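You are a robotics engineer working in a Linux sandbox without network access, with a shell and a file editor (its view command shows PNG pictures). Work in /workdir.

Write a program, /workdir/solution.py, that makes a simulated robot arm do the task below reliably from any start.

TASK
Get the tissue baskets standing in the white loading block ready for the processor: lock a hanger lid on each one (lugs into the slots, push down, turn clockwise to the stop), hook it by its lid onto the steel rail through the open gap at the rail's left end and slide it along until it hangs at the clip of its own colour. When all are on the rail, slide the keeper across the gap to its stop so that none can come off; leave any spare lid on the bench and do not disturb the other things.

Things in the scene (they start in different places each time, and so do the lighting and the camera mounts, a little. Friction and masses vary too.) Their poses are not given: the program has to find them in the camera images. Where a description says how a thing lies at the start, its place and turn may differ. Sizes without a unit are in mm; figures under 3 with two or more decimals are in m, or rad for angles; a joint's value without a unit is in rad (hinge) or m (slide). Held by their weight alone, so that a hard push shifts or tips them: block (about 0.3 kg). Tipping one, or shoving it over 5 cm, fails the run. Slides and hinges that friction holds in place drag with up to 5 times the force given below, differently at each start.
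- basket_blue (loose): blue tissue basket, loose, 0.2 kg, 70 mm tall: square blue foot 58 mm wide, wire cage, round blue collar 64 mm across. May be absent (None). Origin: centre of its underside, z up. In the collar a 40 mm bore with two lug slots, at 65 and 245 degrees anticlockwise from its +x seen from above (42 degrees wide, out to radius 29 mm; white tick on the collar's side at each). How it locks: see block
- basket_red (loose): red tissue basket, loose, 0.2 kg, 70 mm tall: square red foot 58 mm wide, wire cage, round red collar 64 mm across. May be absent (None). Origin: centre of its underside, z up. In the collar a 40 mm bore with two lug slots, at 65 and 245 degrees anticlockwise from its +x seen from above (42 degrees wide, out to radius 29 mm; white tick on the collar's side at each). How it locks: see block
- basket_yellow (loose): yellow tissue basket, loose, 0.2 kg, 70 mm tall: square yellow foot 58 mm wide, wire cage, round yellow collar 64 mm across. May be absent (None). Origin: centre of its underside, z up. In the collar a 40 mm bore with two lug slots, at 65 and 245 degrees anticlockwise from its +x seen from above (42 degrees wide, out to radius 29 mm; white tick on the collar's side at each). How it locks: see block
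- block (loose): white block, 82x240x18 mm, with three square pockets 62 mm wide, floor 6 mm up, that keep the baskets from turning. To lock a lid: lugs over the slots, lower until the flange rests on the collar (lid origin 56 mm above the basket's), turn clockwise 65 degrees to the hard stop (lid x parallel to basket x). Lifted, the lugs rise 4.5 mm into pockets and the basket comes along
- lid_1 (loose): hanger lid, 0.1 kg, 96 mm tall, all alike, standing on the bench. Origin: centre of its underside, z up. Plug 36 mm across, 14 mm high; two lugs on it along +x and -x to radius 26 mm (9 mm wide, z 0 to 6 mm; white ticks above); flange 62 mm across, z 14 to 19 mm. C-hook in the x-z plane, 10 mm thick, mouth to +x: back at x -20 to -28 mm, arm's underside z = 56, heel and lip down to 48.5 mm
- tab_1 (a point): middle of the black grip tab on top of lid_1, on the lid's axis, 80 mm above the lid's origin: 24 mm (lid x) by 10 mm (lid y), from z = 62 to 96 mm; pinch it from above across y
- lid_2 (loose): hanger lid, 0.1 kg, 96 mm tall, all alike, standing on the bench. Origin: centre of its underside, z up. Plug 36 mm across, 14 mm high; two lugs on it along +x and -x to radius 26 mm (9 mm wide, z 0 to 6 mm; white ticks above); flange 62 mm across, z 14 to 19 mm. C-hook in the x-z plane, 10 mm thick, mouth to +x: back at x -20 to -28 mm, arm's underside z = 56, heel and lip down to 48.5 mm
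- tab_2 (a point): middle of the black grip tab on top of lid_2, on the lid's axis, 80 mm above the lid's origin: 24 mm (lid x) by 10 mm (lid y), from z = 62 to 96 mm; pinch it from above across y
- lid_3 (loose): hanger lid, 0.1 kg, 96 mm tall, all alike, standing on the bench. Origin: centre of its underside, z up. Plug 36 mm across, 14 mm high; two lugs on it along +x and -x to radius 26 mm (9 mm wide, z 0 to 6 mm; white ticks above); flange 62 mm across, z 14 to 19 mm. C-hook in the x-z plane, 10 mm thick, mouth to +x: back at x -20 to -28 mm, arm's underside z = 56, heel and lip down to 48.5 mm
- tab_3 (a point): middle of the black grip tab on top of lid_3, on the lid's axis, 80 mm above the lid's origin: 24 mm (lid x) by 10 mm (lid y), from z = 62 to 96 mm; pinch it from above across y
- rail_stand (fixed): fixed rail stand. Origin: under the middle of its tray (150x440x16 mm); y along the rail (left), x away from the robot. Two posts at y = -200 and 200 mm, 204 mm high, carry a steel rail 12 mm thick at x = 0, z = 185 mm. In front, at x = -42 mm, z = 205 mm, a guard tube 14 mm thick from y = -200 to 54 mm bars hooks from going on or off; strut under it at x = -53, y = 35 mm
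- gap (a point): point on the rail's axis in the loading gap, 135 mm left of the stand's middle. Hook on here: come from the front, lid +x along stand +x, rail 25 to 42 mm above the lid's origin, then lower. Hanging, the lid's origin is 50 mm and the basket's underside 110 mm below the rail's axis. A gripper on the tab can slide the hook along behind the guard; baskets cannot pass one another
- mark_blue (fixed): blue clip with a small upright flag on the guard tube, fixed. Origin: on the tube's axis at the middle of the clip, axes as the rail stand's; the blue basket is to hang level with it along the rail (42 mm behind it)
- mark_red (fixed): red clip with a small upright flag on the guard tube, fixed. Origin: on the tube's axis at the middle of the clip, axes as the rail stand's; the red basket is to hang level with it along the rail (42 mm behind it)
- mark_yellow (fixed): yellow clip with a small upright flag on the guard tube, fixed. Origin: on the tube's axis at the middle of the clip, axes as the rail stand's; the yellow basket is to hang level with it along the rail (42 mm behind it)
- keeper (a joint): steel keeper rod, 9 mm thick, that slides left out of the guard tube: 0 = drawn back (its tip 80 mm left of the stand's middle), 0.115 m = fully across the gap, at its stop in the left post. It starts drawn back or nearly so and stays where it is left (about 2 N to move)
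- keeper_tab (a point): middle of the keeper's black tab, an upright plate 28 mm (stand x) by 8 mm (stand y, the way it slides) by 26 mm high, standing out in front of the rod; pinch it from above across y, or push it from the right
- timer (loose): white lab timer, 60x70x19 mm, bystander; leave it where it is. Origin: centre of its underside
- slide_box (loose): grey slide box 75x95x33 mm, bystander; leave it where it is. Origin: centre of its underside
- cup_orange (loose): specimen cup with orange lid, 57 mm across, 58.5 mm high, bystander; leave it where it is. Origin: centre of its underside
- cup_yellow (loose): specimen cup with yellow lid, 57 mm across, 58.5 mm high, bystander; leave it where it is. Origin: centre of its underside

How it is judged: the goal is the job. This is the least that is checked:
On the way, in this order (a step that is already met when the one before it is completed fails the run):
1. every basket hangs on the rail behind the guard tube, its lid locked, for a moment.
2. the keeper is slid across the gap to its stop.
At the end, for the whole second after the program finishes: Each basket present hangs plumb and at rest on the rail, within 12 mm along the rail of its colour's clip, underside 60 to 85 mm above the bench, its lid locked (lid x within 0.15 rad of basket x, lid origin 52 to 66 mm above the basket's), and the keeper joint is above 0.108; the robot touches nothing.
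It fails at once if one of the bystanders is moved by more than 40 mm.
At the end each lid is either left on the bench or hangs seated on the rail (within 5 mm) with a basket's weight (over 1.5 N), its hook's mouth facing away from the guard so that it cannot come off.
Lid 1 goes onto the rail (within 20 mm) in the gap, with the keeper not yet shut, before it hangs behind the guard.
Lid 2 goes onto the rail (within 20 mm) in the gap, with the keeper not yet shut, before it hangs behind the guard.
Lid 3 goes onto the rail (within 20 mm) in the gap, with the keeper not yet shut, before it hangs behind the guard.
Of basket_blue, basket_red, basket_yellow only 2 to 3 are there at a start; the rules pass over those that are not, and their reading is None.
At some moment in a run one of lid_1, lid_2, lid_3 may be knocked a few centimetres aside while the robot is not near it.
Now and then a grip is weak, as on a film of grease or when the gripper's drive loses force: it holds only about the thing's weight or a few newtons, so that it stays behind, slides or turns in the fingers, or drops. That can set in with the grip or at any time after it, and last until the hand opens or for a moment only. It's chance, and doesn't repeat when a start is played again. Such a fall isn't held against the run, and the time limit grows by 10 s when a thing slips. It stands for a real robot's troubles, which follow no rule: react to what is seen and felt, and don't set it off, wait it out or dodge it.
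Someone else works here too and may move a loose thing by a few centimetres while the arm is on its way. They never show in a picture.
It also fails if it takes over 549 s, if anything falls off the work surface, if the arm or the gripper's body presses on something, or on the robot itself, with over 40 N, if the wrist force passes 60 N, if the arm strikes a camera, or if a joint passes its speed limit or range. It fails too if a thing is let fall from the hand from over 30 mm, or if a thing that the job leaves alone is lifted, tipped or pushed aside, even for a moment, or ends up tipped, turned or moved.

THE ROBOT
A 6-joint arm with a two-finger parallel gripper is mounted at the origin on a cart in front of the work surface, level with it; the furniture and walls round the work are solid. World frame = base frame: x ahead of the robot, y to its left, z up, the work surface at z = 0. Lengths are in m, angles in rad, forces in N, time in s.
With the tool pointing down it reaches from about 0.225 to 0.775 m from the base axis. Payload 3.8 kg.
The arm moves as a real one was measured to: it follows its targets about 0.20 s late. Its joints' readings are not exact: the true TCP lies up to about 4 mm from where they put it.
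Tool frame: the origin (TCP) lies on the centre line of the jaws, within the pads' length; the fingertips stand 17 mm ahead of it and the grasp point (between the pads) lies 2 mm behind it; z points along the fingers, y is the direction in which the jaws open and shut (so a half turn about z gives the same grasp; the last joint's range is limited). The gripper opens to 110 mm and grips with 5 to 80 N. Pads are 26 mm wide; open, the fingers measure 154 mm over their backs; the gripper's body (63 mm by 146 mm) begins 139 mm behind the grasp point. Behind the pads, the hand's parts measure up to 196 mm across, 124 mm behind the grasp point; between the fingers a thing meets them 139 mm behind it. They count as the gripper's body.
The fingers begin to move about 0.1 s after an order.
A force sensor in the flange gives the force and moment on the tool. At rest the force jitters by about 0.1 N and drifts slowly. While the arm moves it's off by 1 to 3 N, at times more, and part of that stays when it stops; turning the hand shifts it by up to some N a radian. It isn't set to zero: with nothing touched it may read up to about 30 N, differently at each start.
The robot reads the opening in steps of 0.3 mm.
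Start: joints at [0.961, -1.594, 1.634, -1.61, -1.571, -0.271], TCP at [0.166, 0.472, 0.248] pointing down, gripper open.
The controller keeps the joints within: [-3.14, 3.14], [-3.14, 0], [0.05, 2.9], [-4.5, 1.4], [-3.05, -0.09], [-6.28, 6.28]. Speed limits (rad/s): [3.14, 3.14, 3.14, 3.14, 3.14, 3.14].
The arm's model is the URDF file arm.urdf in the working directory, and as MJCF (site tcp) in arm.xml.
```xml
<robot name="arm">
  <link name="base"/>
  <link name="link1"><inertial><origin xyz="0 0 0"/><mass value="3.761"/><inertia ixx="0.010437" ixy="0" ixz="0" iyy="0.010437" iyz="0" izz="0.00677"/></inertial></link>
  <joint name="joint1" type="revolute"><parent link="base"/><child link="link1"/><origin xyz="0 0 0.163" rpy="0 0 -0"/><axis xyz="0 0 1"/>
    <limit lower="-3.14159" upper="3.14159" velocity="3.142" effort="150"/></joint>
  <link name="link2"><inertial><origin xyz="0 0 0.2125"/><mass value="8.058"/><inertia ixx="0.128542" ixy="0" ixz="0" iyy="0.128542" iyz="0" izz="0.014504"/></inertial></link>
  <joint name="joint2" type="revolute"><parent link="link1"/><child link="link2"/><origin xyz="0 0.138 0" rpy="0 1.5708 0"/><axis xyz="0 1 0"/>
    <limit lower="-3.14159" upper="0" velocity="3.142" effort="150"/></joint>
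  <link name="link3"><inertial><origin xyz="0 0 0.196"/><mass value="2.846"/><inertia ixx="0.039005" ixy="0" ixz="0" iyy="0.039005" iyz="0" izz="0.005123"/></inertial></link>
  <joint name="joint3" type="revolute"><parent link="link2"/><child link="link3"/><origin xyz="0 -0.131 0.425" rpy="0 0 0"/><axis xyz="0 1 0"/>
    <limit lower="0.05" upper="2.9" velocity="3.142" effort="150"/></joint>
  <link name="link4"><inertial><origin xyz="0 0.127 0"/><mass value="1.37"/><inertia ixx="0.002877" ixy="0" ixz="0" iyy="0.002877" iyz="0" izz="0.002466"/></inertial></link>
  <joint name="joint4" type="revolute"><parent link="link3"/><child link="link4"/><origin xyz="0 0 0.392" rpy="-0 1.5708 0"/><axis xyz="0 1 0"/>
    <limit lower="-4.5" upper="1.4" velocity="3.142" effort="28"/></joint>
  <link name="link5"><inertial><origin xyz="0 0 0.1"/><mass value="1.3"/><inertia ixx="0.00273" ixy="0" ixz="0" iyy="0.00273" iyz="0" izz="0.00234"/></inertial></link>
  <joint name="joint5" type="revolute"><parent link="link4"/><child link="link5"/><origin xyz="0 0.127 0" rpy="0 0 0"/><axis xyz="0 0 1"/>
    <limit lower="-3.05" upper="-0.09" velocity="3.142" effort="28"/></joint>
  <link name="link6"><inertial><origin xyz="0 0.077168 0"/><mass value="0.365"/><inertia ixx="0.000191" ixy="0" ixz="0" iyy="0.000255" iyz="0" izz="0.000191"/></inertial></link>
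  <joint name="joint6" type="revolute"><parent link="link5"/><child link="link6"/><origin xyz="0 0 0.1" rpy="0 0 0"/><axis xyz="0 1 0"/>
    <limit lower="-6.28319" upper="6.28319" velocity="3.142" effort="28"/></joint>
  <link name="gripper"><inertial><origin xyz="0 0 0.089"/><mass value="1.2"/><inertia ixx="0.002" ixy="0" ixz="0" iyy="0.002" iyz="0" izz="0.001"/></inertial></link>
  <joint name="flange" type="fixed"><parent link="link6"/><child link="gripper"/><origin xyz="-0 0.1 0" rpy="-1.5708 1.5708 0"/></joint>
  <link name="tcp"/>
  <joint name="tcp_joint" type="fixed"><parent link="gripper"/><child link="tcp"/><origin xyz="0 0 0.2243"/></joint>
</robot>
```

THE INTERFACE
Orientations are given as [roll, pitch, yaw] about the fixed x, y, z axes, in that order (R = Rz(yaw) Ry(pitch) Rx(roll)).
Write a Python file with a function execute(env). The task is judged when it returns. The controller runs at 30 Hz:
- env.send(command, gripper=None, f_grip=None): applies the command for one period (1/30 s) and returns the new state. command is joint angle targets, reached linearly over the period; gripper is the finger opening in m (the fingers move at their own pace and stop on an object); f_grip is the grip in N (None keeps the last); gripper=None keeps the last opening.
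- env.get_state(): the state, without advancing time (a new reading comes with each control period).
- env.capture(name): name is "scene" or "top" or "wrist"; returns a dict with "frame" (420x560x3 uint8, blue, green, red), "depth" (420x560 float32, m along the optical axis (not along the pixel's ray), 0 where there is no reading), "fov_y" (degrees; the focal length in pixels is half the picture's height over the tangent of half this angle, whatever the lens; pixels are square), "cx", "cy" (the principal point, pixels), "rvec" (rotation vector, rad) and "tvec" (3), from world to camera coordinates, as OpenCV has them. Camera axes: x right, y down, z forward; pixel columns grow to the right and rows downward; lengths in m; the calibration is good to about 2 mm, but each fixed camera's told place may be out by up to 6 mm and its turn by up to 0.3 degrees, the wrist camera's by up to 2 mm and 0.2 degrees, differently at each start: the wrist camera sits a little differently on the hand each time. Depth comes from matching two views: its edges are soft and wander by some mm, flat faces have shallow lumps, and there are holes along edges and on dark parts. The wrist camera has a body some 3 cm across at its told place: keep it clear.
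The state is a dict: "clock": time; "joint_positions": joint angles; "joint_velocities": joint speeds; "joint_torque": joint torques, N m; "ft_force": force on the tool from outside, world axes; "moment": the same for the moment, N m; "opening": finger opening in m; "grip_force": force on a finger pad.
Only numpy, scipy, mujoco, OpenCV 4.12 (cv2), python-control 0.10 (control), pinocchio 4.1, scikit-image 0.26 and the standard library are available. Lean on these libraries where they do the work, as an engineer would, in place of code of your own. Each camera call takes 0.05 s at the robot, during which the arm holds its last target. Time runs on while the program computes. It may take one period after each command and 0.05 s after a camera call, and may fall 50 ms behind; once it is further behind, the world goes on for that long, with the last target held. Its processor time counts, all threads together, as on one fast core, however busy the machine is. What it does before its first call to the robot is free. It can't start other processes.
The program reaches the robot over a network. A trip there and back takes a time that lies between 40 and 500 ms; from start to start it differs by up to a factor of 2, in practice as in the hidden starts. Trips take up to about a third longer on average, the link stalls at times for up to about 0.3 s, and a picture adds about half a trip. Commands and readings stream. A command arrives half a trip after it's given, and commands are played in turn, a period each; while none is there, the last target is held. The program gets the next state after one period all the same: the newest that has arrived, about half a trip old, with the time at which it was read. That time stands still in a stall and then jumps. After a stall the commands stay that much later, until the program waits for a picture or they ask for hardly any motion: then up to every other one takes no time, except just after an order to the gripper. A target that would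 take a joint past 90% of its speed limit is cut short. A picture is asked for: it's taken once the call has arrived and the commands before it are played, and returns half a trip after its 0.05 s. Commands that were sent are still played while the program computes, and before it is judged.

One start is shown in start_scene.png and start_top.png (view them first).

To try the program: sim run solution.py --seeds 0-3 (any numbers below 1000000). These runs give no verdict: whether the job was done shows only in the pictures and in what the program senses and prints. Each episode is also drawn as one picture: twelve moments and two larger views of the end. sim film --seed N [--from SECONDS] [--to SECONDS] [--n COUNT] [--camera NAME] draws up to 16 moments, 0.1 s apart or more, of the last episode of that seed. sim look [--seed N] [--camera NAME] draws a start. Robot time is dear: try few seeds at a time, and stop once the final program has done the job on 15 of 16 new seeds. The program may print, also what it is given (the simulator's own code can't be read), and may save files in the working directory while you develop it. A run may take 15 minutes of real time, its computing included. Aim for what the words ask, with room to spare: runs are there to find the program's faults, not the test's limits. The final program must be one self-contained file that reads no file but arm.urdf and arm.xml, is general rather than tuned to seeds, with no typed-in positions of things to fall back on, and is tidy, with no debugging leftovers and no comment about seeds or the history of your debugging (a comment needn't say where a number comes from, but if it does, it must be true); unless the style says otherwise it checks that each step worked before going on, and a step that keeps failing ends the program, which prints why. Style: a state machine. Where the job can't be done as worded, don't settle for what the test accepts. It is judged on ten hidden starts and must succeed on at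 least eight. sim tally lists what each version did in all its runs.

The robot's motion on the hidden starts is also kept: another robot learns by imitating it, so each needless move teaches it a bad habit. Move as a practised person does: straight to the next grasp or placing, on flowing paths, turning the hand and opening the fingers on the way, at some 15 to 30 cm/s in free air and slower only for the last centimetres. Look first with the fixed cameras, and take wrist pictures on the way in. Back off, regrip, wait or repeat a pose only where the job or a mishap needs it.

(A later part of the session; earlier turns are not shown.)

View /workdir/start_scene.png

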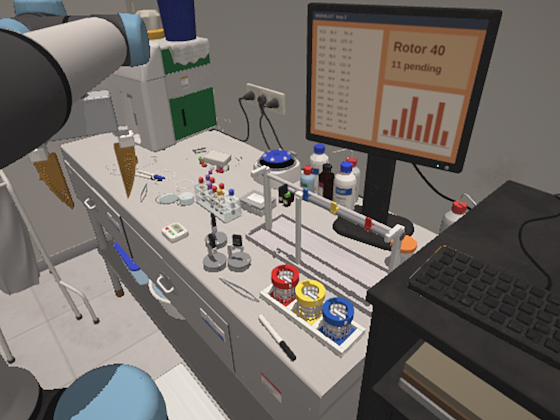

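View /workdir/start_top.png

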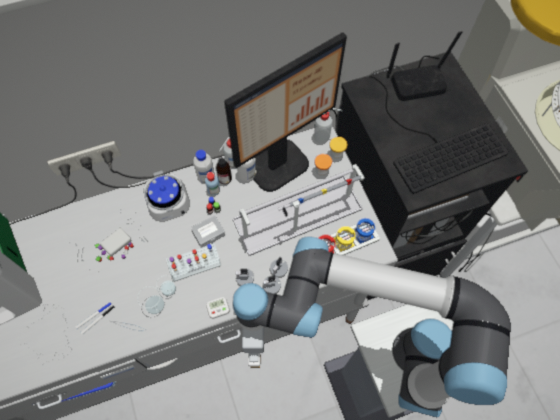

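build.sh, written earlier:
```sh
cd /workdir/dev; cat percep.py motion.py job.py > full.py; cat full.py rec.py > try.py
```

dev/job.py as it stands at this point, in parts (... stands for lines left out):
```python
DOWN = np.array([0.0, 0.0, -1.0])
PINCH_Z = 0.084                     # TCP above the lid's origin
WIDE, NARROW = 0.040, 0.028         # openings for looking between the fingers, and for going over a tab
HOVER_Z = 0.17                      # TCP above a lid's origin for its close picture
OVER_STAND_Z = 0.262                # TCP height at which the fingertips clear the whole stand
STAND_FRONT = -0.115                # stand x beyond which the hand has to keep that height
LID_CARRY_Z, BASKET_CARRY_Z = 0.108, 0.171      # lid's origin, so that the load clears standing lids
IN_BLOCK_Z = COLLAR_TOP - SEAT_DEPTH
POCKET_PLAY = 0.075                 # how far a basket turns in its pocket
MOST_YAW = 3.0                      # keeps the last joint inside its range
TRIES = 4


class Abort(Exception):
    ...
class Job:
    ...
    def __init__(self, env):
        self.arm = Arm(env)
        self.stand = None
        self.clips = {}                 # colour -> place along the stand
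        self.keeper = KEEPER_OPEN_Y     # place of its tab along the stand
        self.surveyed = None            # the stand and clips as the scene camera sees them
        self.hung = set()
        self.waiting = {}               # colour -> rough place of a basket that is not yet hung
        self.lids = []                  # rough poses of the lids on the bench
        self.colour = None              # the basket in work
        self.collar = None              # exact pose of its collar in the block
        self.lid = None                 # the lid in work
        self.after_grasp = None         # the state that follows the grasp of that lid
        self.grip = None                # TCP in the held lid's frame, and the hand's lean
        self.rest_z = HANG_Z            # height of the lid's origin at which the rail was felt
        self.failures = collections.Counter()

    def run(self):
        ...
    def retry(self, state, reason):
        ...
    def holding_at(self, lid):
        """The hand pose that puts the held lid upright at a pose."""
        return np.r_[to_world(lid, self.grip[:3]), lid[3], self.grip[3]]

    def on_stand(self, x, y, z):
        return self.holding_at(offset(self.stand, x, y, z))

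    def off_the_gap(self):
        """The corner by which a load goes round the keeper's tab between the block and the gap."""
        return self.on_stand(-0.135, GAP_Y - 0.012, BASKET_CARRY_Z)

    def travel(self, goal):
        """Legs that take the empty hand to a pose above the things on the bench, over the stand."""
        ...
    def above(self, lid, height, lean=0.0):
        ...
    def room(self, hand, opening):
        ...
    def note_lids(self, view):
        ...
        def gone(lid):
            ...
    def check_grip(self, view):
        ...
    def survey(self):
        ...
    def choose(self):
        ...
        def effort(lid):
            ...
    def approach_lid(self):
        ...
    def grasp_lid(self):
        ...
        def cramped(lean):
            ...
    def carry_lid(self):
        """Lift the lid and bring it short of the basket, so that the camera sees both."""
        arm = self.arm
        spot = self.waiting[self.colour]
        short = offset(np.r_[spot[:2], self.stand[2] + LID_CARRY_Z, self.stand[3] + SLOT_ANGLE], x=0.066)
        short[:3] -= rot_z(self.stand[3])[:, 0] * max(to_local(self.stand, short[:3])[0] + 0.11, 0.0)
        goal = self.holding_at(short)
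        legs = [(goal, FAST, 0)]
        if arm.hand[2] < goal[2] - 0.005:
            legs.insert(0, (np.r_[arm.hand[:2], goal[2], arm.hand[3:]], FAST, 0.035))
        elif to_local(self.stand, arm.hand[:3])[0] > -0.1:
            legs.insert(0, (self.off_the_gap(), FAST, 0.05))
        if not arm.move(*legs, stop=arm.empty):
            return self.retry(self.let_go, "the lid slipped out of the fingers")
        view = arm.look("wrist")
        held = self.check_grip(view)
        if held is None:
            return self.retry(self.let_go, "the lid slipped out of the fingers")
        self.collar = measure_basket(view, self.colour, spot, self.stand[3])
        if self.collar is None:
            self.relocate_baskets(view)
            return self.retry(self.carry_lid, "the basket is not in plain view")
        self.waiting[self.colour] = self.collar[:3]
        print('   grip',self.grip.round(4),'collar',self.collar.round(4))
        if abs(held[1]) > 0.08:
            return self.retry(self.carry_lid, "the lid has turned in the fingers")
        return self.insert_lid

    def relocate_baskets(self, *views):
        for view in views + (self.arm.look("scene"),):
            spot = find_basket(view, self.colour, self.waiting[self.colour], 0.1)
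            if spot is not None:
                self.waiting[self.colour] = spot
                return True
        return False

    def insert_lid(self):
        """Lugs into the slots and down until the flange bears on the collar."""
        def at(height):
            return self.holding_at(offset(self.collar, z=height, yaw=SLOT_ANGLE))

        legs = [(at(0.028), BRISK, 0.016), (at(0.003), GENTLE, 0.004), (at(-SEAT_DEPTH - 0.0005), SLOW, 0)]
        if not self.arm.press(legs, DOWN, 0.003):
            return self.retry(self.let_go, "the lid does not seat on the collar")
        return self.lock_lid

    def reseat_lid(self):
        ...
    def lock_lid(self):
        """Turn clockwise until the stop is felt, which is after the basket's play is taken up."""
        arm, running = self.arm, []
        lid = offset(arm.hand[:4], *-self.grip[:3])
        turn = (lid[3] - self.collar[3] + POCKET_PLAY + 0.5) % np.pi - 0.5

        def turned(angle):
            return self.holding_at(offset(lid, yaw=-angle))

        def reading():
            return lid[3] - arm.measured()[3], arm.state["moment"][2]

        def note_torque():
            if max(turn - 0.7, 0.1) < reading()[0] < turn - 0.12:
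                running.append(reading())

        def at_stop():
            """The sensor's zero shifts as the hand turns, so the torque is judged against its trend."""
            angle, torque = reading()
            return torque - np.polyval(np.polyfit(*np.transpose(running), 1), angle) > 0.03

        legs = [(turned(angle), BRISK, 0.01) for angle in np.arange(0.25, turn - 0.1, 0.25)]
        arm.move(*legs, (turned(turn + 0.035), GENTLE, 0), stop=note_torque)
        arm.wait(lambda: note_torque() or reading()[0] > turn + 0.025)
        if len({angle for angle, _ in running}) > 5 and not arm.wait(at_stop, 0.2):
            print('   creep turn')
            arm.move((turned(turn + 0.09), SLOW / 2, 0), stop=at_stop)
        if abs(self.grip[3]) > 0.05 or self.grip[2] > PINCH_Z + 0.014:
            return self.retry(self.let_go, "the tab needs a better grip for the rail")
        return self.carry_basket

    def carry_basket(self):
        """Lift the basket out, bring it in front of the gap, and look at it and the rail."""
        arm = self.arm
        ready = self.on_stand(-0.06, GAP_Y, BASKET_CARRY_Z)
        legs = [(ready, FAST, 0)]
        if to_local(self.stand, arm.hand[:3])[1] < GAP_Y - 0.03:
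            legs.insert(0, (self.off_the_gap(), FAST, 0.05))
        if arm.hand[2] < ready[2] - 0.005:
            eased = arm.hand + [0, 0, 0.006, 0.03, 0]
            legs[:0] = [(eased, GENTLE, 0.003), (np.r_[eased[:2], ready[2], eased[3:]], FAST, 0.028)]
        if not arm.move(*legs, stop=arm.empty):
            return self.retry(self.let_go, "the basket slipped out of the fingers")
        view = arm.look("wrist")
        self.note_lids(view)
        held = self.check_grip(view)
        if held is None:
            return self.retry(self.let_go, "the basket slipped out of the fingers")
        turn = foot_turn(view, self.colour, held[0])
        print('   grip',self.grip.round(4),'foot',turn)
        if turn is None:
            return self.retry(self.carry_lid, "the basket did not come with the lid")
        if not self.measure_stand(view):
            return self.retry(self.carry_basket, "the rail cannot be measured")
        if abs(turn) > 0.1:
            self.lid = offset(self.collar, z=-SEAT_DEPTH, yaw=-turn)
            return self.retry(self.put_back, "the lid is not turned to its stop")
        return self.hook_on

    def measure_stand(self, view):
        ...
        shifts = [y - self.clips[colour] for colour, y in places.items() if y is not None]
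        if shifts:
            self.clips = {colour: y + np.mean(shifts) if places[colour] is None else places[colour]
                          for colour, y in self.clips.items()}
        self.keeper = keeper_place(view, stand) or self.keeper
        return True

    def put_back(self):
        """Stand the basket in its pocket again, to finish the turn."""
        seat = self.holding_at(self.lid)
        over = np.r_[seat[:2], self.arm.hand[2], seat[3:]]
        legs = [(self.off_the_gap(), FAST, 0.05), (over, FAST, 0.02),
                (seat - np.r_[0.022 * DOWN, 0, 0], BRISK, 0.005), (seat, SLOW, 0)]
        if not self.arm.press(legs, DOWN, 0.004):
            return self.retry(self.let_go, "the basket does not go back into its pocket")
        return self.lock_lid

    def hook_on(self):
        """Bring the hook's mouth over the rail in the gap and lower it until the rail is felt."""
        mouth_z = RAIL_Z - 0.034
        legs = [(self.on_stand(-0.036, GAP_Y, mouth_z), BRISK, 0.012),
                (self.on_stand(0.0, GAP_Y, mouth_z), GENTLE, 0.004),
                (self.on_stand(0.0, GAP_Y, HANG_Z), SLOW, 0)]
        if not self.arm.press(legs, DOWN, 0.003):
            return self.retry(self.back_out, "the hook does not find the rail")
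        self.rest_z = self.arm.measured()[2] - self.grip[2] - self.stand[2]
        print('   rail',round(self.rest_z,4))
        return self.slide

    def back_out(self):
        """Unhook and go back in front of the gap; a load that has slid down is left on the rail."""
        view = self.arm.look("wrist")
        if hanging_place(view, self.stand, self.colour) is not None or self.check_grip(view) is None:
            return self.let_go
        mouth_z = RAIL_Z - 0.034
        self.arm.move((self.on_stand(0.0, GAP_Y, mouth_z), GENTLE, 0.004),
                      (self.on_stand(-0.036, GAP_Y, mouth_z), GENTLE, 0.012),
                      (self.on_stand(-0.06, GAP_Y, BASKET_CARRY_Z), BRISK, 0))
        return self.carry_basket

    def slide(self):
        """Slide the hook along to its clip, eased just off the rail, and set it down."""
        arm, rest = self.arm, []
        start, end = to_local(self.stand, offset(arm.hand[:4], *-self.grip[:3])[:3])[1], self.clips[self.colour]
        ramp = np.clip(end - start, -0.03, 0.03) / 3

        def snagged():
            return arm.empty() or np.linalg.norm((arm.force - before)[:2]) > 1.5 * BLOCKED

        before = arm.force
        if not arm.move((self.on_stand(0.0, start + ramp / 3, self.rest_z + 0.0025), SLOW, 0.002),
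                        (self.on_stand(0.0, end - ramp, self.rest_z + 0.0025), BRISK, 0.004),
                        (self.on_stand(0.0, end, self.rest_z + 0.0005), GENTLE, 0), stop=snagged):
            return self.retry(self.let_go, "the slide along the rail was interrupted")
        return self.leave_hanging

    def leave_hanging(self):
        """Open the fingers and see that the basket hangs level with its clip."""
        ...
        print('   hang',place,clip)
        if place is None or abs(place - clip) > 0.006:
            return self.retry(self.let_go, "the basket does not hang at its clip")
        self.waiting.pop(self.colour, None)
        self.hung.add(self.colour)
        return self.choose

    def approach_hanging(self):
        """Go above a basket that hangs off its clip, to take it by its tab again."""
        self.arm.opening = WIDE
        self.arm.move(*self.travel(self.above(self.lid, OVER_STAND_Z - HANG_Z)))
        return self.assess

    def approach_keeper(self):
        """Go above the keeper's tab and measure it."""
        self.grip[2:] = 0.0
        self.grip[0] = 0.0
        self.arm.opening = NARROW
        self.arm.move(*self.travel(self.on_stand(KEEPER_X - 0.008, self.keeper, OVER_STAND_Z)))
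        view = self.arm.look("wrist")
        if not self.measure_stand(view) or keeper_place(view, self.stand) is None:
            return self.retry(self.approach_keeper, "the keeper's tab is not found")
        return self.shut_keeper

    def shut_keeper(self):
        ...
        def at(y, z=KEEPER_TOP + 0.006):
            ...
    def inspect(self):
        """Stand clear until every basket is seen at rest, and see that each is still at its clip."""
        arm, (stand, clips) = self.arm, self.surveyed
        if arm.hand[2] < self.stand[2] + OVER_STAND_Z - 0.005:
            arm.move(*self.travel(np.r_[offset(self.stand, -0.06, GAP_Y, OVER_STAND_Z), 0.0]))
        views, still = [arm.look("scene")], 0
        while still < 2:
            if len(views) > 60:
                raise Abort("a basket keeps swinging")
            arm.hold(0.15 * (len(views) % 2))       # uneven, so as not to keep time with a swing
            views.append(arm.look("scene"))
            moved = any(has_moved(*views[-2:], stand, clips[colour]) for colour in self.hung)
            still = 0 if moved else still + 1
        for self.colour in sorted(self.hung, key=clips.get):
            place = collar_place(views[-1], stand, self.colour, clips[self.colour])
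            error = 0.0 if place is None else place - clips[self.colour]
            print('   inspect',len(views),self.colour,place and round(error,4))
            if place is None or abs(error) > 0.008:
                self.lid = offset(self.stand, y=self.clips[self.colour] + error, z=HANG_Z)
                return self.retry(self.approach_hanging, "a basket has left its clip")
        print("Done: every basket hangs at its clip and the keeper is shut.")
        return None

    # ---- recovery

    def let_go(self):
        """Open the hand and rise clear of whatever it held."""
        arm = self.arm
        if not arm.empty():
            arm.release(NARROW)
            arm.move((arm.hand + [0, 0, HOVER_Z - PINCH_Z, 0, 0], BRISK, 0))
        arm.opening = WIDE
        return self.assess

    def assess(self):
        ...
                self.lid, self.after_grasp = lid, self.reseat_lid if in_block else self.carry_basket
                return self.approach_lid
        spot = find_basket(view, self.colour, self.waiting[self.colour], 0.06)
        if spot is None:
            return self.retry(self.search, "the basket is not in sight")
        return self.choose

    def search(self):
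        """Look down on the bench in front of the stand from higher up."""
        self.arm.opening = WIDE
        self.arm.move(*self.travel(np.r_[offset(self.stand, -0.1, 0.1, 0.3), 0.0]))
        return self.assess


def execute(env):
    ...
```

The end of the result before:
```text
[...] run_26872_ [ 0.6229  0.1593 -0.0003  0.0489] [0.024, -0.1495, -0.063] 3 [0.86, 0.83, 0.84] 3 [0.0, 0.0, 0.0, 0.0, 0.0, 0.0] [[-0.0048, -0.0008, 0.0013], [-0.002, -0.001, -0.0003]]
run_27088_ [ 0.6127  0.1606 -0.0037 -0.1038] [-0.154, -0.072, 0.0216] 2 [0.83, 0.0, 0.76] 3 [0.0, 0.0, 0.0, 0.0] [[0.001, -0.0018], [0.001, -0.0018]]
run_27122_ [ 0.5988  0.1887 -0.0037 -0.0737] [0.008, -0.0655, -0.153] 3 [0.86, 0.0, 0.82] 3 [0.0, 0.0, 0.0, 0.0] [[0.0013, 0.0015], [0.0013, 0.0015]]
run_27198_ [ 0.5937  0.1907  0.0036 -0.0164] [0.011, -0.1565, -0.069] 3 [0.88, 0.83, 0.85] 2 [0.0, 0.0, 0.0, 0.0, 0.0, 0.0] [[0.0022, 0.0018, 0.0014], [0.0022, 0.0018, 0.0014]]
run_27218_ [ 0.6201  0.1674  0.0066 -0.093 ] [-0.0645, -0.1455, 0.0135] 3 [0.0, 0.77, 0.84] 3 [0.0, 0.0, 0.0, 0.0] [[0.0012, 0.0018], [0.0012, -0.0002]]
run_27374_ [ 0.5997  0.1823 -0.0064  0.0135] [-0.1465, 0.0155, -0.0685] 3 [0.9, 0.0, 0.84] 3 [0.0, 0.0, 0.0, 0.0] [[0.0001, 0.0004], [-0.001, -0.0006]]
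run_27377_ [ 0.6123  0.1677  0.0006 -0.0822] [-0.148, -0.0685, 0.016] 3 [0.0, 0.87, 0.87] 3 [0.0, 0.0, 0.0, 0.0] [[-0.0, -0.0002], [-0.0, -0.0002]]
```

```bash
cd /workdir/dev; python - <<'E'
import re
s=open('job.py').read()
s=re.sub(r" *print\('   .*\n","",s)
s=s.replace('''        held = self.check_grip(view)
        if held is None:
            return self.retry(self.let_go, "the lid slipped out of the fingers")
''','''        held = self.check_grip(view)
        if held is None:
            return self.retry(self.set_down, "the lid has slipped")
''').replace('''        held = self.check_grip(view)
        if held is None:
            return self.retry(self.let_go, "the basket slipped out of the fingers")
''','''        held = self.check_grip(view)
        if held is None or not -0.2 < self.grip[3] < 0.05:
            return self.retry(self.set_down, "the basket has slipped")
''')
s=s.replace('''            self.lid = offset(self.collar, z=-SEAT_DEPTH, yaw=-turn)
            return self.retry(self.put_back,''','''            self.lid = offset(self.collar, z=-SEAT_DEPTH, yaw=-turn)
            return self.retry(self.set_down,''')
a=s.index("    def put_back");b=s.index("    def hook_on")
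s=s[:a]+s[b:]
s=s.replace('''        if abs(self.grip[3]) > 0.05 or''','''        self.lid = offset(self.collar, z=-SEAT_DEPTH)
        if abs(self.grip[3]) > 0.05 or''')
a=s.index("    def back_out");b=s.index("    def slide")
s=s[:a]+s[b:]
a=s.index("    def approach_hanging");b=s.index("    def approach_keeper")
hang=s[a:b];s=s[:a]+s[b:]
s=s.replace('''    def let_go(self):''','''    def back_out(self):
        """Unhook and go back in front of the gap, unless the basket has come to hang after all."""
        view = self.arm.look("wrist")
        if self.arm.empty() or hanging_place(view, self.stand, self.colour) is not None:
            return self.let_go
        self.check_grip(view)
        self.grip[3] = self.arm.hand[4]
        self.arm.move((self.on_stand(0.0, GAP_Y, MOUTH_Z), GENTLE, 0.004),
                      (self.on_stand(-0.036, GAP_Y, MOUTH_Z), GENTLE, 0.012),
                      (self.on_stand(READY_X, GAP_Y, BASKET_CARRY_Z), BRISK, 0))
        return self.carry_basket

    def set_down(self):
        """Stand a badly held load where it last stood, so that it can be taken afresh."""
        if not self.arm.empty():
            place = self.holding_at(self.lid)
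            legs = [(np.r_[place[:2], self.arm.hand[2], place[3:]], FAST, 0.02),
                    (place + [0, 0, 0.025, 0, 0], BRISK, 0.005), (place, SLOW, 0)]
            if self.at_gap():
                legs.insert(0, (self.off_the_gap(), FAST, 0.05))
            self.arm.press(legs, DOWN, 0.002)
        return self.let_go

    def let_go(self):''').replace("    def search(self):",hang+"    def search(self):")
s=s.replace("        mouth_z = RAIL_Z - 0.034\n","").replace("mouth_z","MOUTH_Z").replace("self.on_stand(-0.06, GAP_Y","self.on_stand(READY_X, GAP_Y").replace("offset(self.stand, -0.06, GAP_Y","offset(self.stand, READY_X, GAP_Y")
s=s.replace("IN_BLOCK_Z =","READY_X = -0.06                     # stand x of the lid for the picture in front of the gap\nMOUTH_Z = RAIL_Z - 0.032            # lid's origin when the rail passes into the hook's mouth\nIN_BLOCK_Z =")
s=s.replace("        elif to_local(self.stand, arm.hand[:3])[0] > -0.1:","        elif self.at_gap():")
s=s.replace('''    def off_the_gap''','''    def at_gap(self):
        x, y, _ = to_local(self.stand, self.arm.hand[:3])
        return x > READY_X - 0.02 and abs(y - GAP_Y) < 0.02

    def off_the_gap''')
s=s.replace("self.arm.press(legs, DOWN, 0.003):\n            return self.retry(self.let_go, \"the lid does not seat","self.arm.press(legs, DOWN, 0.002):\n            return self.retry(self.let_go, \"the lid does not seat")
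a=s.index("    def relocate_baskets");b=s.index("    def insert_lid")
s=s[:a]+s[b:]
s=s.replace('''            self.relocate_baskets(view)
''','''            moved = find_basket(arm.look("scene"), self.colour, spot, 0.1)
            self.waiting[self.colour] = spot if moved is None else moved
''')
s=s.replace('''        self.grip[2:] = 0.0
        self.grip[0] = 0.0
''','''        self.grip *= [0, 1, 0, 0]       # what is left is the camera's sideways error
''')
s=s.replace("        self.hung = set()\n","        self.hung = set()               # colours\n")
open('job.py','w').write(s)
E
sh build.sh; cp full.py ../solution.py; sed -n '/^# ---*- motion/,$p' ../solution.py; wc -l ../solution.py; awk 'length>110' ../solution.py
```

```text
# -------------------------------------------------------------------- motion
# A hand pose is (x, y, z, yaw, lean) of the TCP; it leans about the jaws' axis.

PERIOD = 1 / 30
FAST, BRISK, GENTLE, SLOW, CREEP = 0.28, 0.16, 0.08, 0.035, 0.0015      # m/s
SQUEEZE, TOUCH, BLOCKED = 15.0, 3.5, 12.0                               # N
ACCELERATION = 0.8
METRIC = np.array([1.0, 1.0, 1.0, 0.14, 0.2])   # metres of path that a unit of each coordinate counts for


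def hand_rotation(hand):
    return rot_z(hand[3]) @ rot_y(hand[4]) @ np.diag([1.0, -1.0, -1.0])


def stand_clearance(hand, opening, stand, keeper):
    """Least distance between the hand and the parts of the stand that face the robot."""
    bars = (((-0.049, -0.2, 0.21), (-0.049, 0.054, 0.21)),          # guard
            ((-0.049, -0.16, 0.228), (-0.049, 0.03, 0.228)),        # flags
            ((-0.046, 0.054, 0.208), (-0.046, keeper + 0.016, 0.208)),
            ((-0.070, keeper, 0.194), (-0.070, keeper, KEEPER_TOP)),
            ((-0.070, keeper, KEEPER_TOP), (-0.042, keeper, KEEPER_TOP)),
            ((-0.059, 0.035, 0.0), (-0.059, 0.035, 0.212)),         # strut
            ((-0.051, 0.2, 0.21), (0.0, 0.2, 0.21)),
            ((-0.051, -0.2, 0.21), (0.0, -0.2, 0.21)),
            ((-0.004, -0.2, 0.188), (-0.004, 0.2, 0.188)))          # rail
    points = to_world(stand, np.vstack([np.linspace(a, b, 25) for a, b in bars]))
    points = (points - hand[:3]) @ hand_rotation(hand)
    jaw = opening / 2
    boxes = ((-0.017, 0.01, 0.013, jaw + 0.013), (0.01, 0.04, 0.013, jaw + 0.027),
             (0.04, 0.103, 0.014, jaw + 0.04), (0.103, 0.13, 0.02, jaw + 0.043),
             (0.141, 0.225, 0.032, 0.073))
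    return min(box_distance(points, (0, 0, -(low + high) / 2), (x, y, (high - low) / 2)).min()
               for low, high, x, y in boxes) - 0.004


def trajectory(start, legs):
    """One hand pose per period through legs of (pose, speed, corner radius), from rest to rest."""
    knots = [start * METRIC] + [leg[0] * METRIC for leg in legs]
    path, limits = [knots[0]], [0.0]

    def add(points, speed):
        path.extend(points)
        limits.extend(np.broadcast_to(speed, len(points)))

    def line(end, speed):
        add(np.linspace(path[-1], end, int(np.linalg.norm(end - path[-1]) / 0.001) + 3)[1:], speed)

    for i, (_, speed, radius) in enumerate(legs, 1):
        if i == len(legs):
            line(knots[i], speed)
            break
        back, ahead = path[-1] - knots[i], knots[i + 1] - knots[i]
        lengths = np.linalg.norm(back) + 1e-9, np.linalg.norm(ahead) + 1e-9
        enter = knots[i] + back * min(radius / lengths[0], 1.0)
        leave = knots[i] + ahead * min(radius / lengths[1], 0.5)
        line(enter, speed)
        t = np.linspace(0, 1, 30)[1:, None]
        add((1 - t) ** 2 * enter + 2 * t * (1 - t) * knots[i] + t ** 2 * leave,
            speed + (legs[i][1] - speed) * t[:, 0])
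    path, limits = np.array(path), np.array(limits)
    keep = np.r_[True, np.linalg.norm(np.diff(path, axis=0), axis=1) > 1e-7]
    path, limits = path[keep], limits[keep]
    if len(path) < 3:
        return np.array([legs[-1][0]])
    steps = np.diff(path, axis=0)
    ds = np.linalg.norm(steps, axis=1)
    curvature = np.linalg.norm(np.diff(steps / ds[:, None], axis=0), axis=1) / ((ds[1:] + ds[:-1]) / 2)
    limits[1:-1] = np.minimum(limits[1:-1], np.sqrt(1.5 * ACCELERATION / (curvature + 1e-6)))
    limits[-1] = 0.0
    gain = 2 * ACCELERATION * np.r_[0, np.cumsum(ds)]
    rising = np.minimum.accumulate(limits ** 2 - gain) + gain
    falling = np.minimum.accumulate((limits ** 2 + gain)[::-1])[::-1] - gain
    speeds = np.sqrt(np.maximum(np.minimum(rising, falling), 0))
    times = np.r_[0, np.cumsum(2 * ds / (speeds[1:] + speeds[:-1] + 1e-6))]
    ticks = np.arange(-1, int(times[-1] / PERIOD) + 4) * PERIOD
    poses = np.column_stack([np.interp(ticks, times, column) for column in path.T])
    return ndimage.uniform_filter1d(poses, 5, axis=0, mode="nearest") / METRIC


class Arm:
    """Cartesian motion, the gripper and the senses."""

    def __init__(self, env):
        self.env = env
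        self.model = mujoco.MjModel.from_xml_path("arm.xml")
        self.data = mujoco.MjData(self.model)
        self.state = env.get_state()
        self.joints = np.array(self.state["joint_positions"], float)
        self.hand = self.hand_at(self.joints)
        self.opening, self.mount = None, None

    def forward(self, joints):
        self.data.qpos[:] = joints
        mujoco.mj_kinematics(self.model, self.data)
        return self.data.site_xpos[0].copy(), self.data.site_xmat[0].reshape(3, 3).copy()

    def hand_at(self, joints):
        position, rot = self.forward(joints)
        nominal = joints[0] - joints[5] - np.pi
        yaw = nominal + wrap(np.arctan2(rot[0, 1], -rot[1, 1]) - nominal)
        return np.r_[position, yaw, np.arctan2(-rot[2, 0], -rot[2, 2])]

    def solve(self, hand):
        """Joint angles for a hand pose near the present target."""
        joints, goal, jacobian = self.joints.copy(), hand_rotation(hand), np.zeros((6, 6))
        for _ in range(6):
            position, rot = self.forward(joints)
            error = np.r_[hand[:3] - position, cv2.Rodrigues(goal @ rot.T)[0][:, 0]]
            if np.abs(error).max() < 1e-5:
                break
            mujoco.mj_comPos(self.model, self.data)
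            mujoco.mj_jacSite(self.model, self.data, jacobian[:3], jacobian[3:], 0)
            joints += np.linalg.solve(jacobian, error)
        return joints

    def step(self, hand=None):
        if hand is not None:
            self.hand, self.joints = hand, self.solve(hand)
        self.state = self.env.send(self.joints, self.opening, SQUEEZE)

    def move(self, *legs, stop=None):
        """Follow the legs; False if `stop` became true on the way."""
        poses = trajectory(self.hand, legs)
        for i, hand in enumerate(poses):
            stride = np.linalg.norm((hand - self.hand) * METRIC)
            self.step(hand)
            if stop and stop():
                if stride > 0.1 * PERIOD:       # too fast to stop dead: brake along the path
                    for at in i + np.cumsum(np.linspace(1, 0, 8)[1:-1]):
                        self.step(np.array([np.interp(at, np.arange(len(poses)), c) for c in poses.T]))
                return False
        return True

    def hold(self, duration):
        for _ in range(round(duration / PERIOD)):
            self.step()

    def wait(self, done, timeout=2.0):
        for _ in range(round(timeout / PERIOD)):
            if done():
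                return True
            self.step()
        return done()

    def measured(self):
        return self.hand_at(self.state["joint_positions"])

    def settled(self):
        near = np.linalg.norm((self.measured() - self.hand) * METRIC) < 0.0025
        return near and np.abs(self.state["joint_velocities"]).max() < 0.02

    def holding(self):
        return 0.005 < self.state["opening"] < 0.014

    def empty(self):
        return self.state["opening"] < 0.005

    @property
    def force(self):
        return np.asarray(self.state["ft_force"])

    def pinch(self):
        """Close the fingers; True once they report a grip on a tab."""
        self.hold(0.1)
        self.opening = 0.0
        self.wait(lambda: self.state["opening"] < 0.014 and
                  (self.state["grip_force"] > 0.7 * SQUEEZE or self.empty()))
        return self.holding()

    def release(self, opening):
        """Open the fingers and give them time to part."""
        self.opening = opening
        self.hold(0.3)

    def press(self, legs, direction, reach, drag=0.0):
        """Follow legs that end at a surface, then creep on by up to `reach` until it is felt.

        False if the way was blocked (by more than its usual `drag`) or nothing was felt."""
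        goal, free = legs[-1][0], [self.force]

        def push():
            return (np.median(free[-15:], axis=0) - self.force) @ direction

        def blocked():
            if (goal - self.measured())[:3] @ direction < 0.003:
                return False
            free.append(self.force)
            return push() > BLOCKED + drag

        if self.move(*legs, stop=blocked):
            self.wait(lambda: blocked() or self.settled() or push() > 2 * BLOCKED)
        if (goal - self.measured())[:3] @ direction > 0.003:
            self.move((self.measured() - np.r_[0.002 * direction, 0, 0], BRISK, 0))
            return False
        if push() < TOUCH:
            self.move((goal + np.r_[reach * direction, 0, 0], CREEP, 0), stop=lambda: push() > TOUCH)
            if not self.wait(lambda: push() > TOUCH, 0.7):
                return False
        if push() > 1.3 * BLOCKED:
            self.move((self.measured() + np.r_[0.0003 * direction, 0, 0], SLOW, 0))
        return True

    def look(self, camera):
        view = View(self.env.capture(camera))
        self.state = self.env.get_state()
        return view

    def learn_mount(self, view):
        """Note where the wrist camera sits, from a picture taken at rest."""
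        position, rot = self.forward(self.state["joint_positions"])
        self.mount = (view.eye - position) @ rot, view.rot @ rot

    def hand_in(self, view):
        """The hand's pose at the moment of a wrist picture."""
        rot = view.rot.T @ self.mount[1]
        yaw = self.hand[3] + wrap(np.arctan2(rot[0, 1], -rot[1, 1]) - self.hand[3])
        return np.r_[view.eye - rot @ self.mount[0], yaw, np.arctan2(-rot[2, 0], -rot[2, 2])]


# ----------------------------------------------------------------------- job

DOWN = np.array([0.0, 0.0, -1.0])
PINCH_Z = 0.084                     # TCP above the lid's origin
WIDE, NARROW = 0.040, 0.028         # openings for looking between the fingers, and for going over a tab
HOVER_Z = 0.17                      # TCP above a lid's origin for its close picture
OVER_STAND_Z = 0.262                # TCP height at which the fingertips clear the whole stand
STAND_FRONT = -0.115                # stand x beyond which the hand has to keep that height
LID_CARRY_Z, BASKET_CARRY_Z = 0.108, 0.171      # lid's origin, so that the load clears standing lids
READY_X = -0.06                     # stand x of the lid for the picture in front of the gap
MOUTH_Z = RAIL_Z - 0.032            # lid's origin when the rail passes into the hook's mouth
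IN_BLOCK_Z = COLLAR_TOP - SEAT_DEPTH
POCKET_PLAY = 0.075                 # how far a basket turns in its pocket
MOST_YAW = 3.0                      # keeps the last joint inside its range
TRIES = 4


class Abort(Exception):
    """The job cannot go on."""


class Job:
    """The state machine."""

    def __init__(self, env):
        self.arm = Arm(env)
        self.stand = None
        self.clips = {}                 # colour -> place along the stand
        self.keeper = KEEPER_OPEN_Y     # place of its tab along the stand
        self.surveyed = None            # the stand and clips as the scene camera sees them
        self.hung = set()               # colours
        self.waiting = {}               # colour -> rough place of a basket that is not yet hung
        self.lids = []                  # rough poses of the lids on the bench
        self.colour = None              # the basket in work
        self.collar = None              # exact pose of its collar in the block
        self.lid = None                 # the lid in work
        self.after_grasp = None         # the state that follows the grasp of that lid
        self.grip = None                # TCP in the held lid's frame, and the hand's lean
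        self.rest_z = HANG_Z            # height of the lid's origin at which the rail was felt
        self.failures = collections.Counter()

    def run(self):
        state = self.survey
        while state is not None:
            state = state()

    def retry(self, state, reason):
        """Go to `state` after a failed step, unless that failure keeps coming back."""
        print(f"{self.arm.state['clock']:.1f} s: {reason}")
        self.failures[self.colour, reason] += 1
        if self.failures[self.colour, reason] >= TRIES:
            raise Abort(f"{reason} ({TRIES} times)")
        return state

    # ---- poses and paths

    def holding_at(self, lid):
        """The hand pose that puts the held lid upright at a pose."""
        return np.r_[to_world(lid, self.grip[:3]), lid[3], self.grip[3]]

    def on_stand(self, x, y, z):
        return self.holding_at(offset(self.stand, x, y, z))

    def at_gap(self):
        x, y, _ = to_local(self.stand, self.arm.hand[:3])
        return x > READY_X - 0.02 and abs(y - GAP_Y) < 0.02

    def off_the_gap(self):
        """The corner by which a load goes round the keeper's tab between the block and the gap."""
        return self.on_stand(-0.135, GAP_Y - 0.012, BASKET_CARRY_Z)

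    def travel(self, goal):
        """Legs that take the empty hand to a pose above the things on the bench, over the stand."""
        here, legs = self.arm.hand, []
        start_x, goal_x = to_local(self.stand, np.array([here[:3], goal[:3]]))[:, 0] - STAND_FRONT
        over = self.stand[2] + OVER_STAND_Z
        clear = over if start_x > 0 else min(goal[2], here[2] + 0.06)
        if here[2] < clear - 0.01:
            legs.append((np.r_[here[:2], clear, here[3:]], BRISK, 0.02))
        if start_x * goal_x < 0:
            edge = here + (goal - here) * start_x / (start_x - goal_x)
            legs.append((np.r_[edge[:2], max(edge[2], over), edge[3:]], FAST, 0.04))
        return legs + [(goal, FAST, 0)]

    def above(self, lid, height, lean=0.0):
        return np.r_[lid[:2], lid[2] + height, lid[3], lean]

    def room(self, hand, opening):
        return stand_clearance(hand, opening, self.stand, self.keeper)

    # ---- looking

    def note_lids(self, view):
        """Bring the list of lids on the bench up to date with a picture."""
        seen = [lid for lid in find_lids(view, self.stand)
                if all(apart(lid, basket) > 0.055 for basket in self.waiting.values())]

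        def gone(lid):
            face = to_world(lid, arc(0.015, np.arange(0, 6.28, 0.4))[0] + [0, 0, FLANGE_TOP])
            return np.mean(view.sample(view.height, face) < 0.007) > 0.5

        self.lids = seen + [lid for lid in self.lids
                            if all(apart(lid, new) > 0.05 for new in seen) and not gone(lid)]
        return seen

    def check_grip(self, view):
        """Measure how the lid sits in the fingers. Returns its pose and tilt, or None if it is gone."""
        hand = self.arm.hand_in(view)
        expected = offset(hand[:4], *-self.grip[:3])
        held = measure_held_lid(view, expected) if self.arm.holding() else None
        if held is not None:
            lid, tilt = held
            lean = hand[4] - tilt if tilt else self.grip[3]
            self.grip = np.r_[to_local(lid, hand[:3]) @ rot_y(tilt), lean]
        return held

    # ---- states

    def survey(self):
        """Find the stand, its clips, the baskets and the lids from where the arm starts."""
< truncated lines 340-414 >
... + 0.015, lean), BRISK, 0.01),
                        (self.holding_at(lid), GENTLE, 0),
                        stop=lambda: np.linalg.norm(arm.force - rest) > 1.5 * BLOCKED):
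            return self.retry(self.let_go, "the fingers met something on the way to the tab")
        if not arm.pinch():
            return self.retry(self.let_go, "the fingers missed the tab")
        self.lids = [other for other in self.lids if apart(other, lid) > 0.04]
        return self.after_grasp

    def carry_lid(self):
        """Lift the lid and bring it short of the basket, so that the camera sees both."""
        arm = self.arm
        spot = self.waiting[self.colour]
        short = offset(np.r_[spot[:2], self.stand[2] + LID_CARRY_Z, self.stand[3] + SLOT_ANGLE], x=0.066)
        short[:3] -= rot_z(self.stand[3])[:, 0] * max(to_local(self.stand, short[:3])[0] + 0.11, 0.0)
        goal = self.holding_at(short)
        legs = [(goal, FAST, 0)]
        if arm.hand[2] < goal[2] - 0.005:
            legs.insert(0, (np.r_[arm.hand[:2], goal[2], arm.hand[3:]], FAST, 0.035))
        elif self.at_gap():
            legs.insert(0, (self.off_the_gap(), FAST, 0.05))
        if not arm.move(*legs, stop=arm.empty):
            return self.retry(self.let_go, "the lid slipped out of the fingers")
        view = arm.look("wrist")
        held = self.check_grip(view)
        if held is None:
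            return self.retry(self.set_down, "the lid has slipped")
        self.collar = measure_basket(view, self.colour, spot, self.stand[3])
        if self.collar is None:
            moved = find_basket(arm.look("scene"), self.colour, spot, 0.1)
            self.waiting[self.colour] = spot if moved is None else moved
            return self.retry(self.carry_lid, "the basket is not in plain view")
        self.waiting[self.colour] = self.collar[:3]
        if abs(held[1]) > 0.08:
            return self.retry(self.carry_lid, "the lid has turned in the fingers")
        return self.insert_lid

    def insert_lid(self):
        """Lugs into the slots and down until the flange bears on the collar."""
        def at(height):
            return self.holding_at(offset(self.collar, z=height, yaw=SLOT_ANGLE))

        legs = [(at(0.028), BRISK, 0.016), (at(0.003), GENTLE, 0.004), (at(-SEAT_DEPTH - 0.0005), SLOW, 0)]
        if not self.arm.press(legs, DOWN, 0.002):
            return self.retry(self.let_go, "the lid does not seat on the collar")
        return self.lock_lid

    def reseat_lid(self):
        """Push down a lid that was regrasped in its basket."""
        if not self.arm.press([(self.arm.hand + np.r_[0.0005 * DOWN, 0, 0], SLOW, 0)], DOWN, 0.006):
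            return self.retry(self.let_go, "the lid does not seat on the collar")
        return self.lock_lid

    def lock_lid(self):
        """Turn clockwise until the stop is felt, which is after the basket's play is taken up."""
        arm, running = self.arm, []
        lid = offset(arm.hand[:4], *-self.grip[:3])
        turn = (lid[3] - self.collar[3] + POCKET_PLAY + 0.5) % np.pi - 0.5

        def turned(angle):
            return self.holding_at(offset(lid, yaw=-angle))

        def reading():
            return lid[3] - arm.measured()[3], arm.state["moment"][2]

        def note_torque():
            if max(turn - 0.7, 0.1) < reading()[0] < turn - 0.12:
                running.append(reading())

        def at_stop():
            """The sensor's zero shifts as the hand turns, so the torque is judged against its trend."""
            angle, torque = reading()
            return torque - np.polyval(np.polyfit(*np.transpose(running), 1), angle) > 0.03

        legs = [(turned(angle), BRISK, 0.01) for angle in np.arange(0.25, turn - 0.1, 0.25)]
        arm.move(*legs, (turned(turn + 0.035), GENTLE, 0), stop=note_torque)
        arm.wait(lambda: note_torque() or reading()[0] > turn + 0.025)
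        if len({angle for angle, _ in running}) > 5 and not arm.wait(at_stop, 0.2):
            arm.move((turned(turn + 0.09), SLOW / 2, 0), stop=at_stop)
        self.lid = offset(self.collar, z=-SEAT_DEPTH)
        if abs(self.grip[3]) > 0.05 or self.grip[2] > PINCH_Z + 0.014:
            return self.retry(self.let_go, "the tab needs a better grip for the rail")
        return self.carry_basket

    def carry_basket(self):
        """Lift the basket out, bring it in front of the gap, and look at it and the rail."""
        arm = self.arm
        ready = self.on_stand(READY_X, GAP_Y, BASKET_CARRY_Z)
        legs = [(ready, FAST, 0)]
        if to_local(self.stand, arm.hand[:3])[1] < GAP_Y - 0.03:
            legs.insert(0, (self.off_the_gap(), FAST, 0.05))
        if arm.hand[2] < ready[2] - 0.005:
            eased = arm.hand + [0, 0, 0.006, 0.03, 0]
            legs[:0] = [(eased, GENTLE, 0.003), (np.r_[eased[:2], ready[2], eased[3:]], FAST, 0.028)]
        if not arm.move(*legs, stop=arm.empty):
            return self.retry(self.let_go, "the basket slipped out of the fingers")
        view = arm.look("wrist")
        self.note_lids(view)
        held = self.check_grip(view)
        if held is None or not -0.2 < self.grip[3] < 0.05:
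            return self.retry(self.set_down, "the basket has slipped")
        turn = foot_turn(view, self.colour, held[0])
        if turn is None:
            return self.retry(self.carry_lid, "the basket did not come with the lid")
        if not self.measure_stand(view):
            return self.retry(self.carry_basket, "the rail cannot be measured")
        if abs(turn) > 0.1:
            self.lid = offset(self.collar, z=-SEAT_DEPTH, yaw=-turn)
            return self.retry(self.set_down, "the lid is not turned to its stop")
        return self.hook_on

    def measure_stand(self, view):
        """Refine the stand, the clips and the keeper from a wrist picture."""
        guess = np.r_[self.stand[:2], view.bench + 0.0005, self.stand[3]]
        stand, support = fit_stand(view, guess, 0.015, np.array([0.006, 0.006, 0.001, 0.02]), 0.0012)
        if support < 0.65:
            return False
        self.stand = stand
        places = {colour: clip_place(view, stand, colour) for colour in COLOURS}
        shifts = [y - self.clips[colour] for colour, y in places.items() if y is not None]
        if shifts:
            self.clips = {colour: y + np.mean(shifts) if places[colour] is None else places[colour]
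                          for colour, y in self.clips.items()}
        self.keeper = keeper_place(view, stand) or self.keeper
        return True

    def hook_on(self):
        """Bring the hook's mouth over the rail in the gap and lower it until the rail is felt."""
        legs = [(self.on_stand(-0.036, GAP_Y, MOUTH_Z), BRISK, 0.012),
                (self.on_stand(0.0, GAP_Y, MOUTH_Z), GENTLE, 0.004),
                (self.on_stand(0.0, GAP_Y, HANG_Z), SLOW, 0)]
        if not self.arm.press(legs, DOWN, 0.003):
            return self.retry(self.back_out, "the hook does not find the rail")
        self.rest_z = self.arm.measured()[2] - self.grip[2] - self.stand[2]
        return self.slide

    def slide(self):
        """Slide the hook along to its clip, eased just off the rail, and set it down."""
        arm, rest = self.arm, []
        start, end = to_local(self.stand, offset(arm.hand[:4], *-self.grip[:3])[:3])[1], self.clips[self.colour]
        ramp = np.clip(end - start, -0.03, 0.03) / 3

        def snagged():
            return arm.empty() or np.linalg.norm((arm.force - before)[:2]) > 1.5 * BLOCKED

        before = arm.force
        if not arm.move((self.on_stand(0.0, start + ramp / 3, self.rest_z + 0.0025), SLOW, 0.002),
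                        (self.on_stand(0.0, end - ramp, self.rest_z + 0.0025), BRISK, 0.004),
                        (self.on_stand(0.0, end, self.rest_z + 0.0005), GENTLE, 0), stop=snagged):
            return self.retry(self.let_go, "the slide along the rail was interrupted")
        return self.leave_hanging

    def leave_hanging(self):
        """Open the fingers and see that the basket hangs level with its clip."""
        self.arm.hold(0.1)
        self.arm.release(NARROW)
        view = self.arm.look("wrist")
        clip = self.clips[self.colour] = clip_place(view, self.stand, self.colour) or self.clips[self.colour]
        place = hanging_place(view, self.stand, self.colour)
        if place is None or abs(place - clip) > 0.006:
            return self.retry(self.let_go, "the basket does not hang at its clip")
        self.waiting.pop(self.colour, None)
        self.hung.add(self.colour)
        return self.choose

    def approach_keeper(self):
        """Go above the keeper's tab and measure it."""
        self.grip *= [0, 1, 0, 0]       # what is left is the camera's sideways error
        self.arm.opening = NARROW
        self.arm.move(*self.travel(self.on_stand(KEEPER_X - 0.008, self.keeper, OVER_STAND_Z)))
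        view = self.arm.look("wrist")
        if not self.measure_stand(view) or keeper_place(view, self.stand) is None:
            return self.retry(self.approach_keeper, "the keeper's tab is not found")
        return self.shut_keeper

    def shut_keeper(self):
        """Pinch the tab and slide the keeper until its stop is felt."""
        arm = self.arm

        def at(y, z=KEEPER_TOP + 0.006):
            return self.on_stand(KEEPER_X - 0.008, y, z)

        arm.opening = 0.02
        arm.move((at(self.keeper, OVER_STAND_Z - 0.012), GENTLE, 0.008), (at(self.keeper), GENTLE, 0))
        shut = KEEPER_OPEN_Y + KEEPER_TRAVEL
        felt = False
        if arm.pinch():
            legs = [(at(max(shut - 0.012, self.keeper)), BRISK, 0.004), (at(shut), SLOW, 0)]
            felt = arm.press(legs, rot_z(self.stand[3])[:, 1], 0.005, drag=15.0)
        arm.release(0.018)
        arm.move((np.r_[arm.hand[:2], self.stand[2] + OVER_STAND_Z, arm.hand[3:]], BRISK, 0))
        self.keeper = keeper_place(arm.look("wrist"), self.stand) or self.keeper
        if self.keeper < shut - (0.005 if felt else 0.002):
            return self.retry(self.approach_keeper, "the keeper is not at its stop")
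        return self.inspect

    def inspect(self):
        """Stand clear until every basket is seen at rest, and see that each is still at its clip."""
        arm, (stand, clips) = self.arm, self.surveyed
        if arm.hand[2] < self.stand[2] + OVER_STAND_Z - 0.005:
            arm.move(*self.travel(np.r_[offset(self.stand, READY_X, GAP_Y, OVER_STAND_Z), 0.0]))
        views, still = [arm.look("scene")], 0
        while still < 2:
            if len(views) > 60:
                raise Abort("a basket keeps swinging")
            arm.hold(0.15 * (len(views) % 2))       # uneven, so as not to keep time with a swing
            views.append(arm.look("scene"))
            moved = any(has_moved(*views[-2:], stand, clips[colour]) for colour in self.hung)
            still = 0 if moved else still + 1
        for self.colour in sorted(self.hung, key=clips.get):
            place = collar_place(views[-1], stand, self.colour, clips[self.colour])
            error = 0.0 if place is None else place - clips[self.colour]
            if place is None or abs(error) > 0.008:
                self.lid = offset(self.stand, y=self.clips[self.colour] + error, z=HANG_Z)
                return self.retry(self.approach_hanging, "a basket has left its clip")
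        print("Done: every basket hangs at its clip and the keeper is shut.")
        return None

    # ---- recovery

    def back_out(self):
        """Unhook and go back in front of the gap, unless the basket has come to hang after all."""
        view = self.arm.look("wrist")
        if self.arm.empty() or hanging_place(view, self.stand, self.colour) is not None:
            return self.let_go
        self.check_grip(view)
        self.grip[3] = self.arm.hand[4]
        self.arm.move((self.on_stand(0.0, GAP_Y, MOUTH_Z), GENTLE, 0.004),
                      (self.on_stand(-0.036, GAP_Y, MOUTH_Z), GENTLE, 0.012),
                      (self.on_stand(READY_X, GAP_Y, BASKET_CARRY_Z), BRISK, 0))
        return self.carry_basket

    def set_down(self):
        """Stand a badly held load where it last stood, so that it can be taken afresh."""
        if not self.arm.empty():
            place = self.holding_at(self.lid)
            legs = [(np.r_[place[:2], self.arm.hand[2], place[3:]], FAST, 0.02),
                    (place + [0, 0, 0.025, 0, 0], BRISK, 0.005), (place, SLOW, 0)]
            if self.at_gap():
                legs.insert(0, (self.off_the_gap(), FAST, 0.05))
            self.arm.press(legs, DOWN, 0.002)
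        return self.let_go

    def let_go(self):
        """Open the hand and rise clear of whatever it held."""
        arm = self.arm
        if not arm.empty():
            arm.release(NARROW)
            arm.move((arm.hand + [0, 0, HOVER_Z - PINCH_Z, 0, 0], BRISK, 0))
        arm.opening = WIDE
        return self.assess

    def assess(self):
        """Find out where the basket in work and its lid are now, and take up the job from there."""
        arm = self.arm
        for camera in ("wrist", "scene"):
            view = arm.look(camera)
            self.note_lids(view)
            place = hanging_place(view, self.stand, self.colour) if camera == "wrist" else None
            if place is not None:
                self.lid, self.after_grasp = offset(self.stand, y=place, z=HANG_Z), self.slide
                self.rest_z = HANG_Z
                overhead = apart(self.lid, arm.hand) < 0.02 and arm.hand[2] > OVER_STAND_Z - 0.01
                return self.grasp_lid if overhead else self.approach_hanging
            for lid in find_lids(view, self.stand, IN_BLOCK_Z + 0.004):
                lid[3] = self.stand[3] + wrap(lid[3] - self.stand[3])
                in_block = self.collar is not None and apart(lid, self.collar) < 0.012
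                self.lid, self.after_grasp = lid, self.reseat_lid if in_block else self.carry_basket
                return self.approach_lid
        spot = find_basket(view, self.colour, self.waiting[self.colour], 0.06)
        if spot is None:
            return self.retry(self.search, "the basket is not in sight")
        return self.choose

    def approach_hanging(self):
        """Go above a basket that hangs off its clip, to take it by its tab again."""
        self.arm.opening = WIDE
        self.arm.move(*self.travel(self.above(self.lid, OVER_STAND_Z - HANG_Z)))
        return self.assess

    def search(self):
        """Look down on the bench in front of the stand from higher up."""
        self.arm.opening = WIDE
        self.arm.move(*self.travel(np.r_[offset(self.stand, -0.1, 0.1, 0.3), 0.0]))
        return self.assess


def execute(env):
    try:
        Job(env).run()
    except Abort as reason:
        print(f"Stopped: {reason}")
1247 ../solution.py
        start, end = to_local(self.stand, offset(arm.hand[:4], *-self.grip[:3])[:3])[1], self.clips[self.colour]
```

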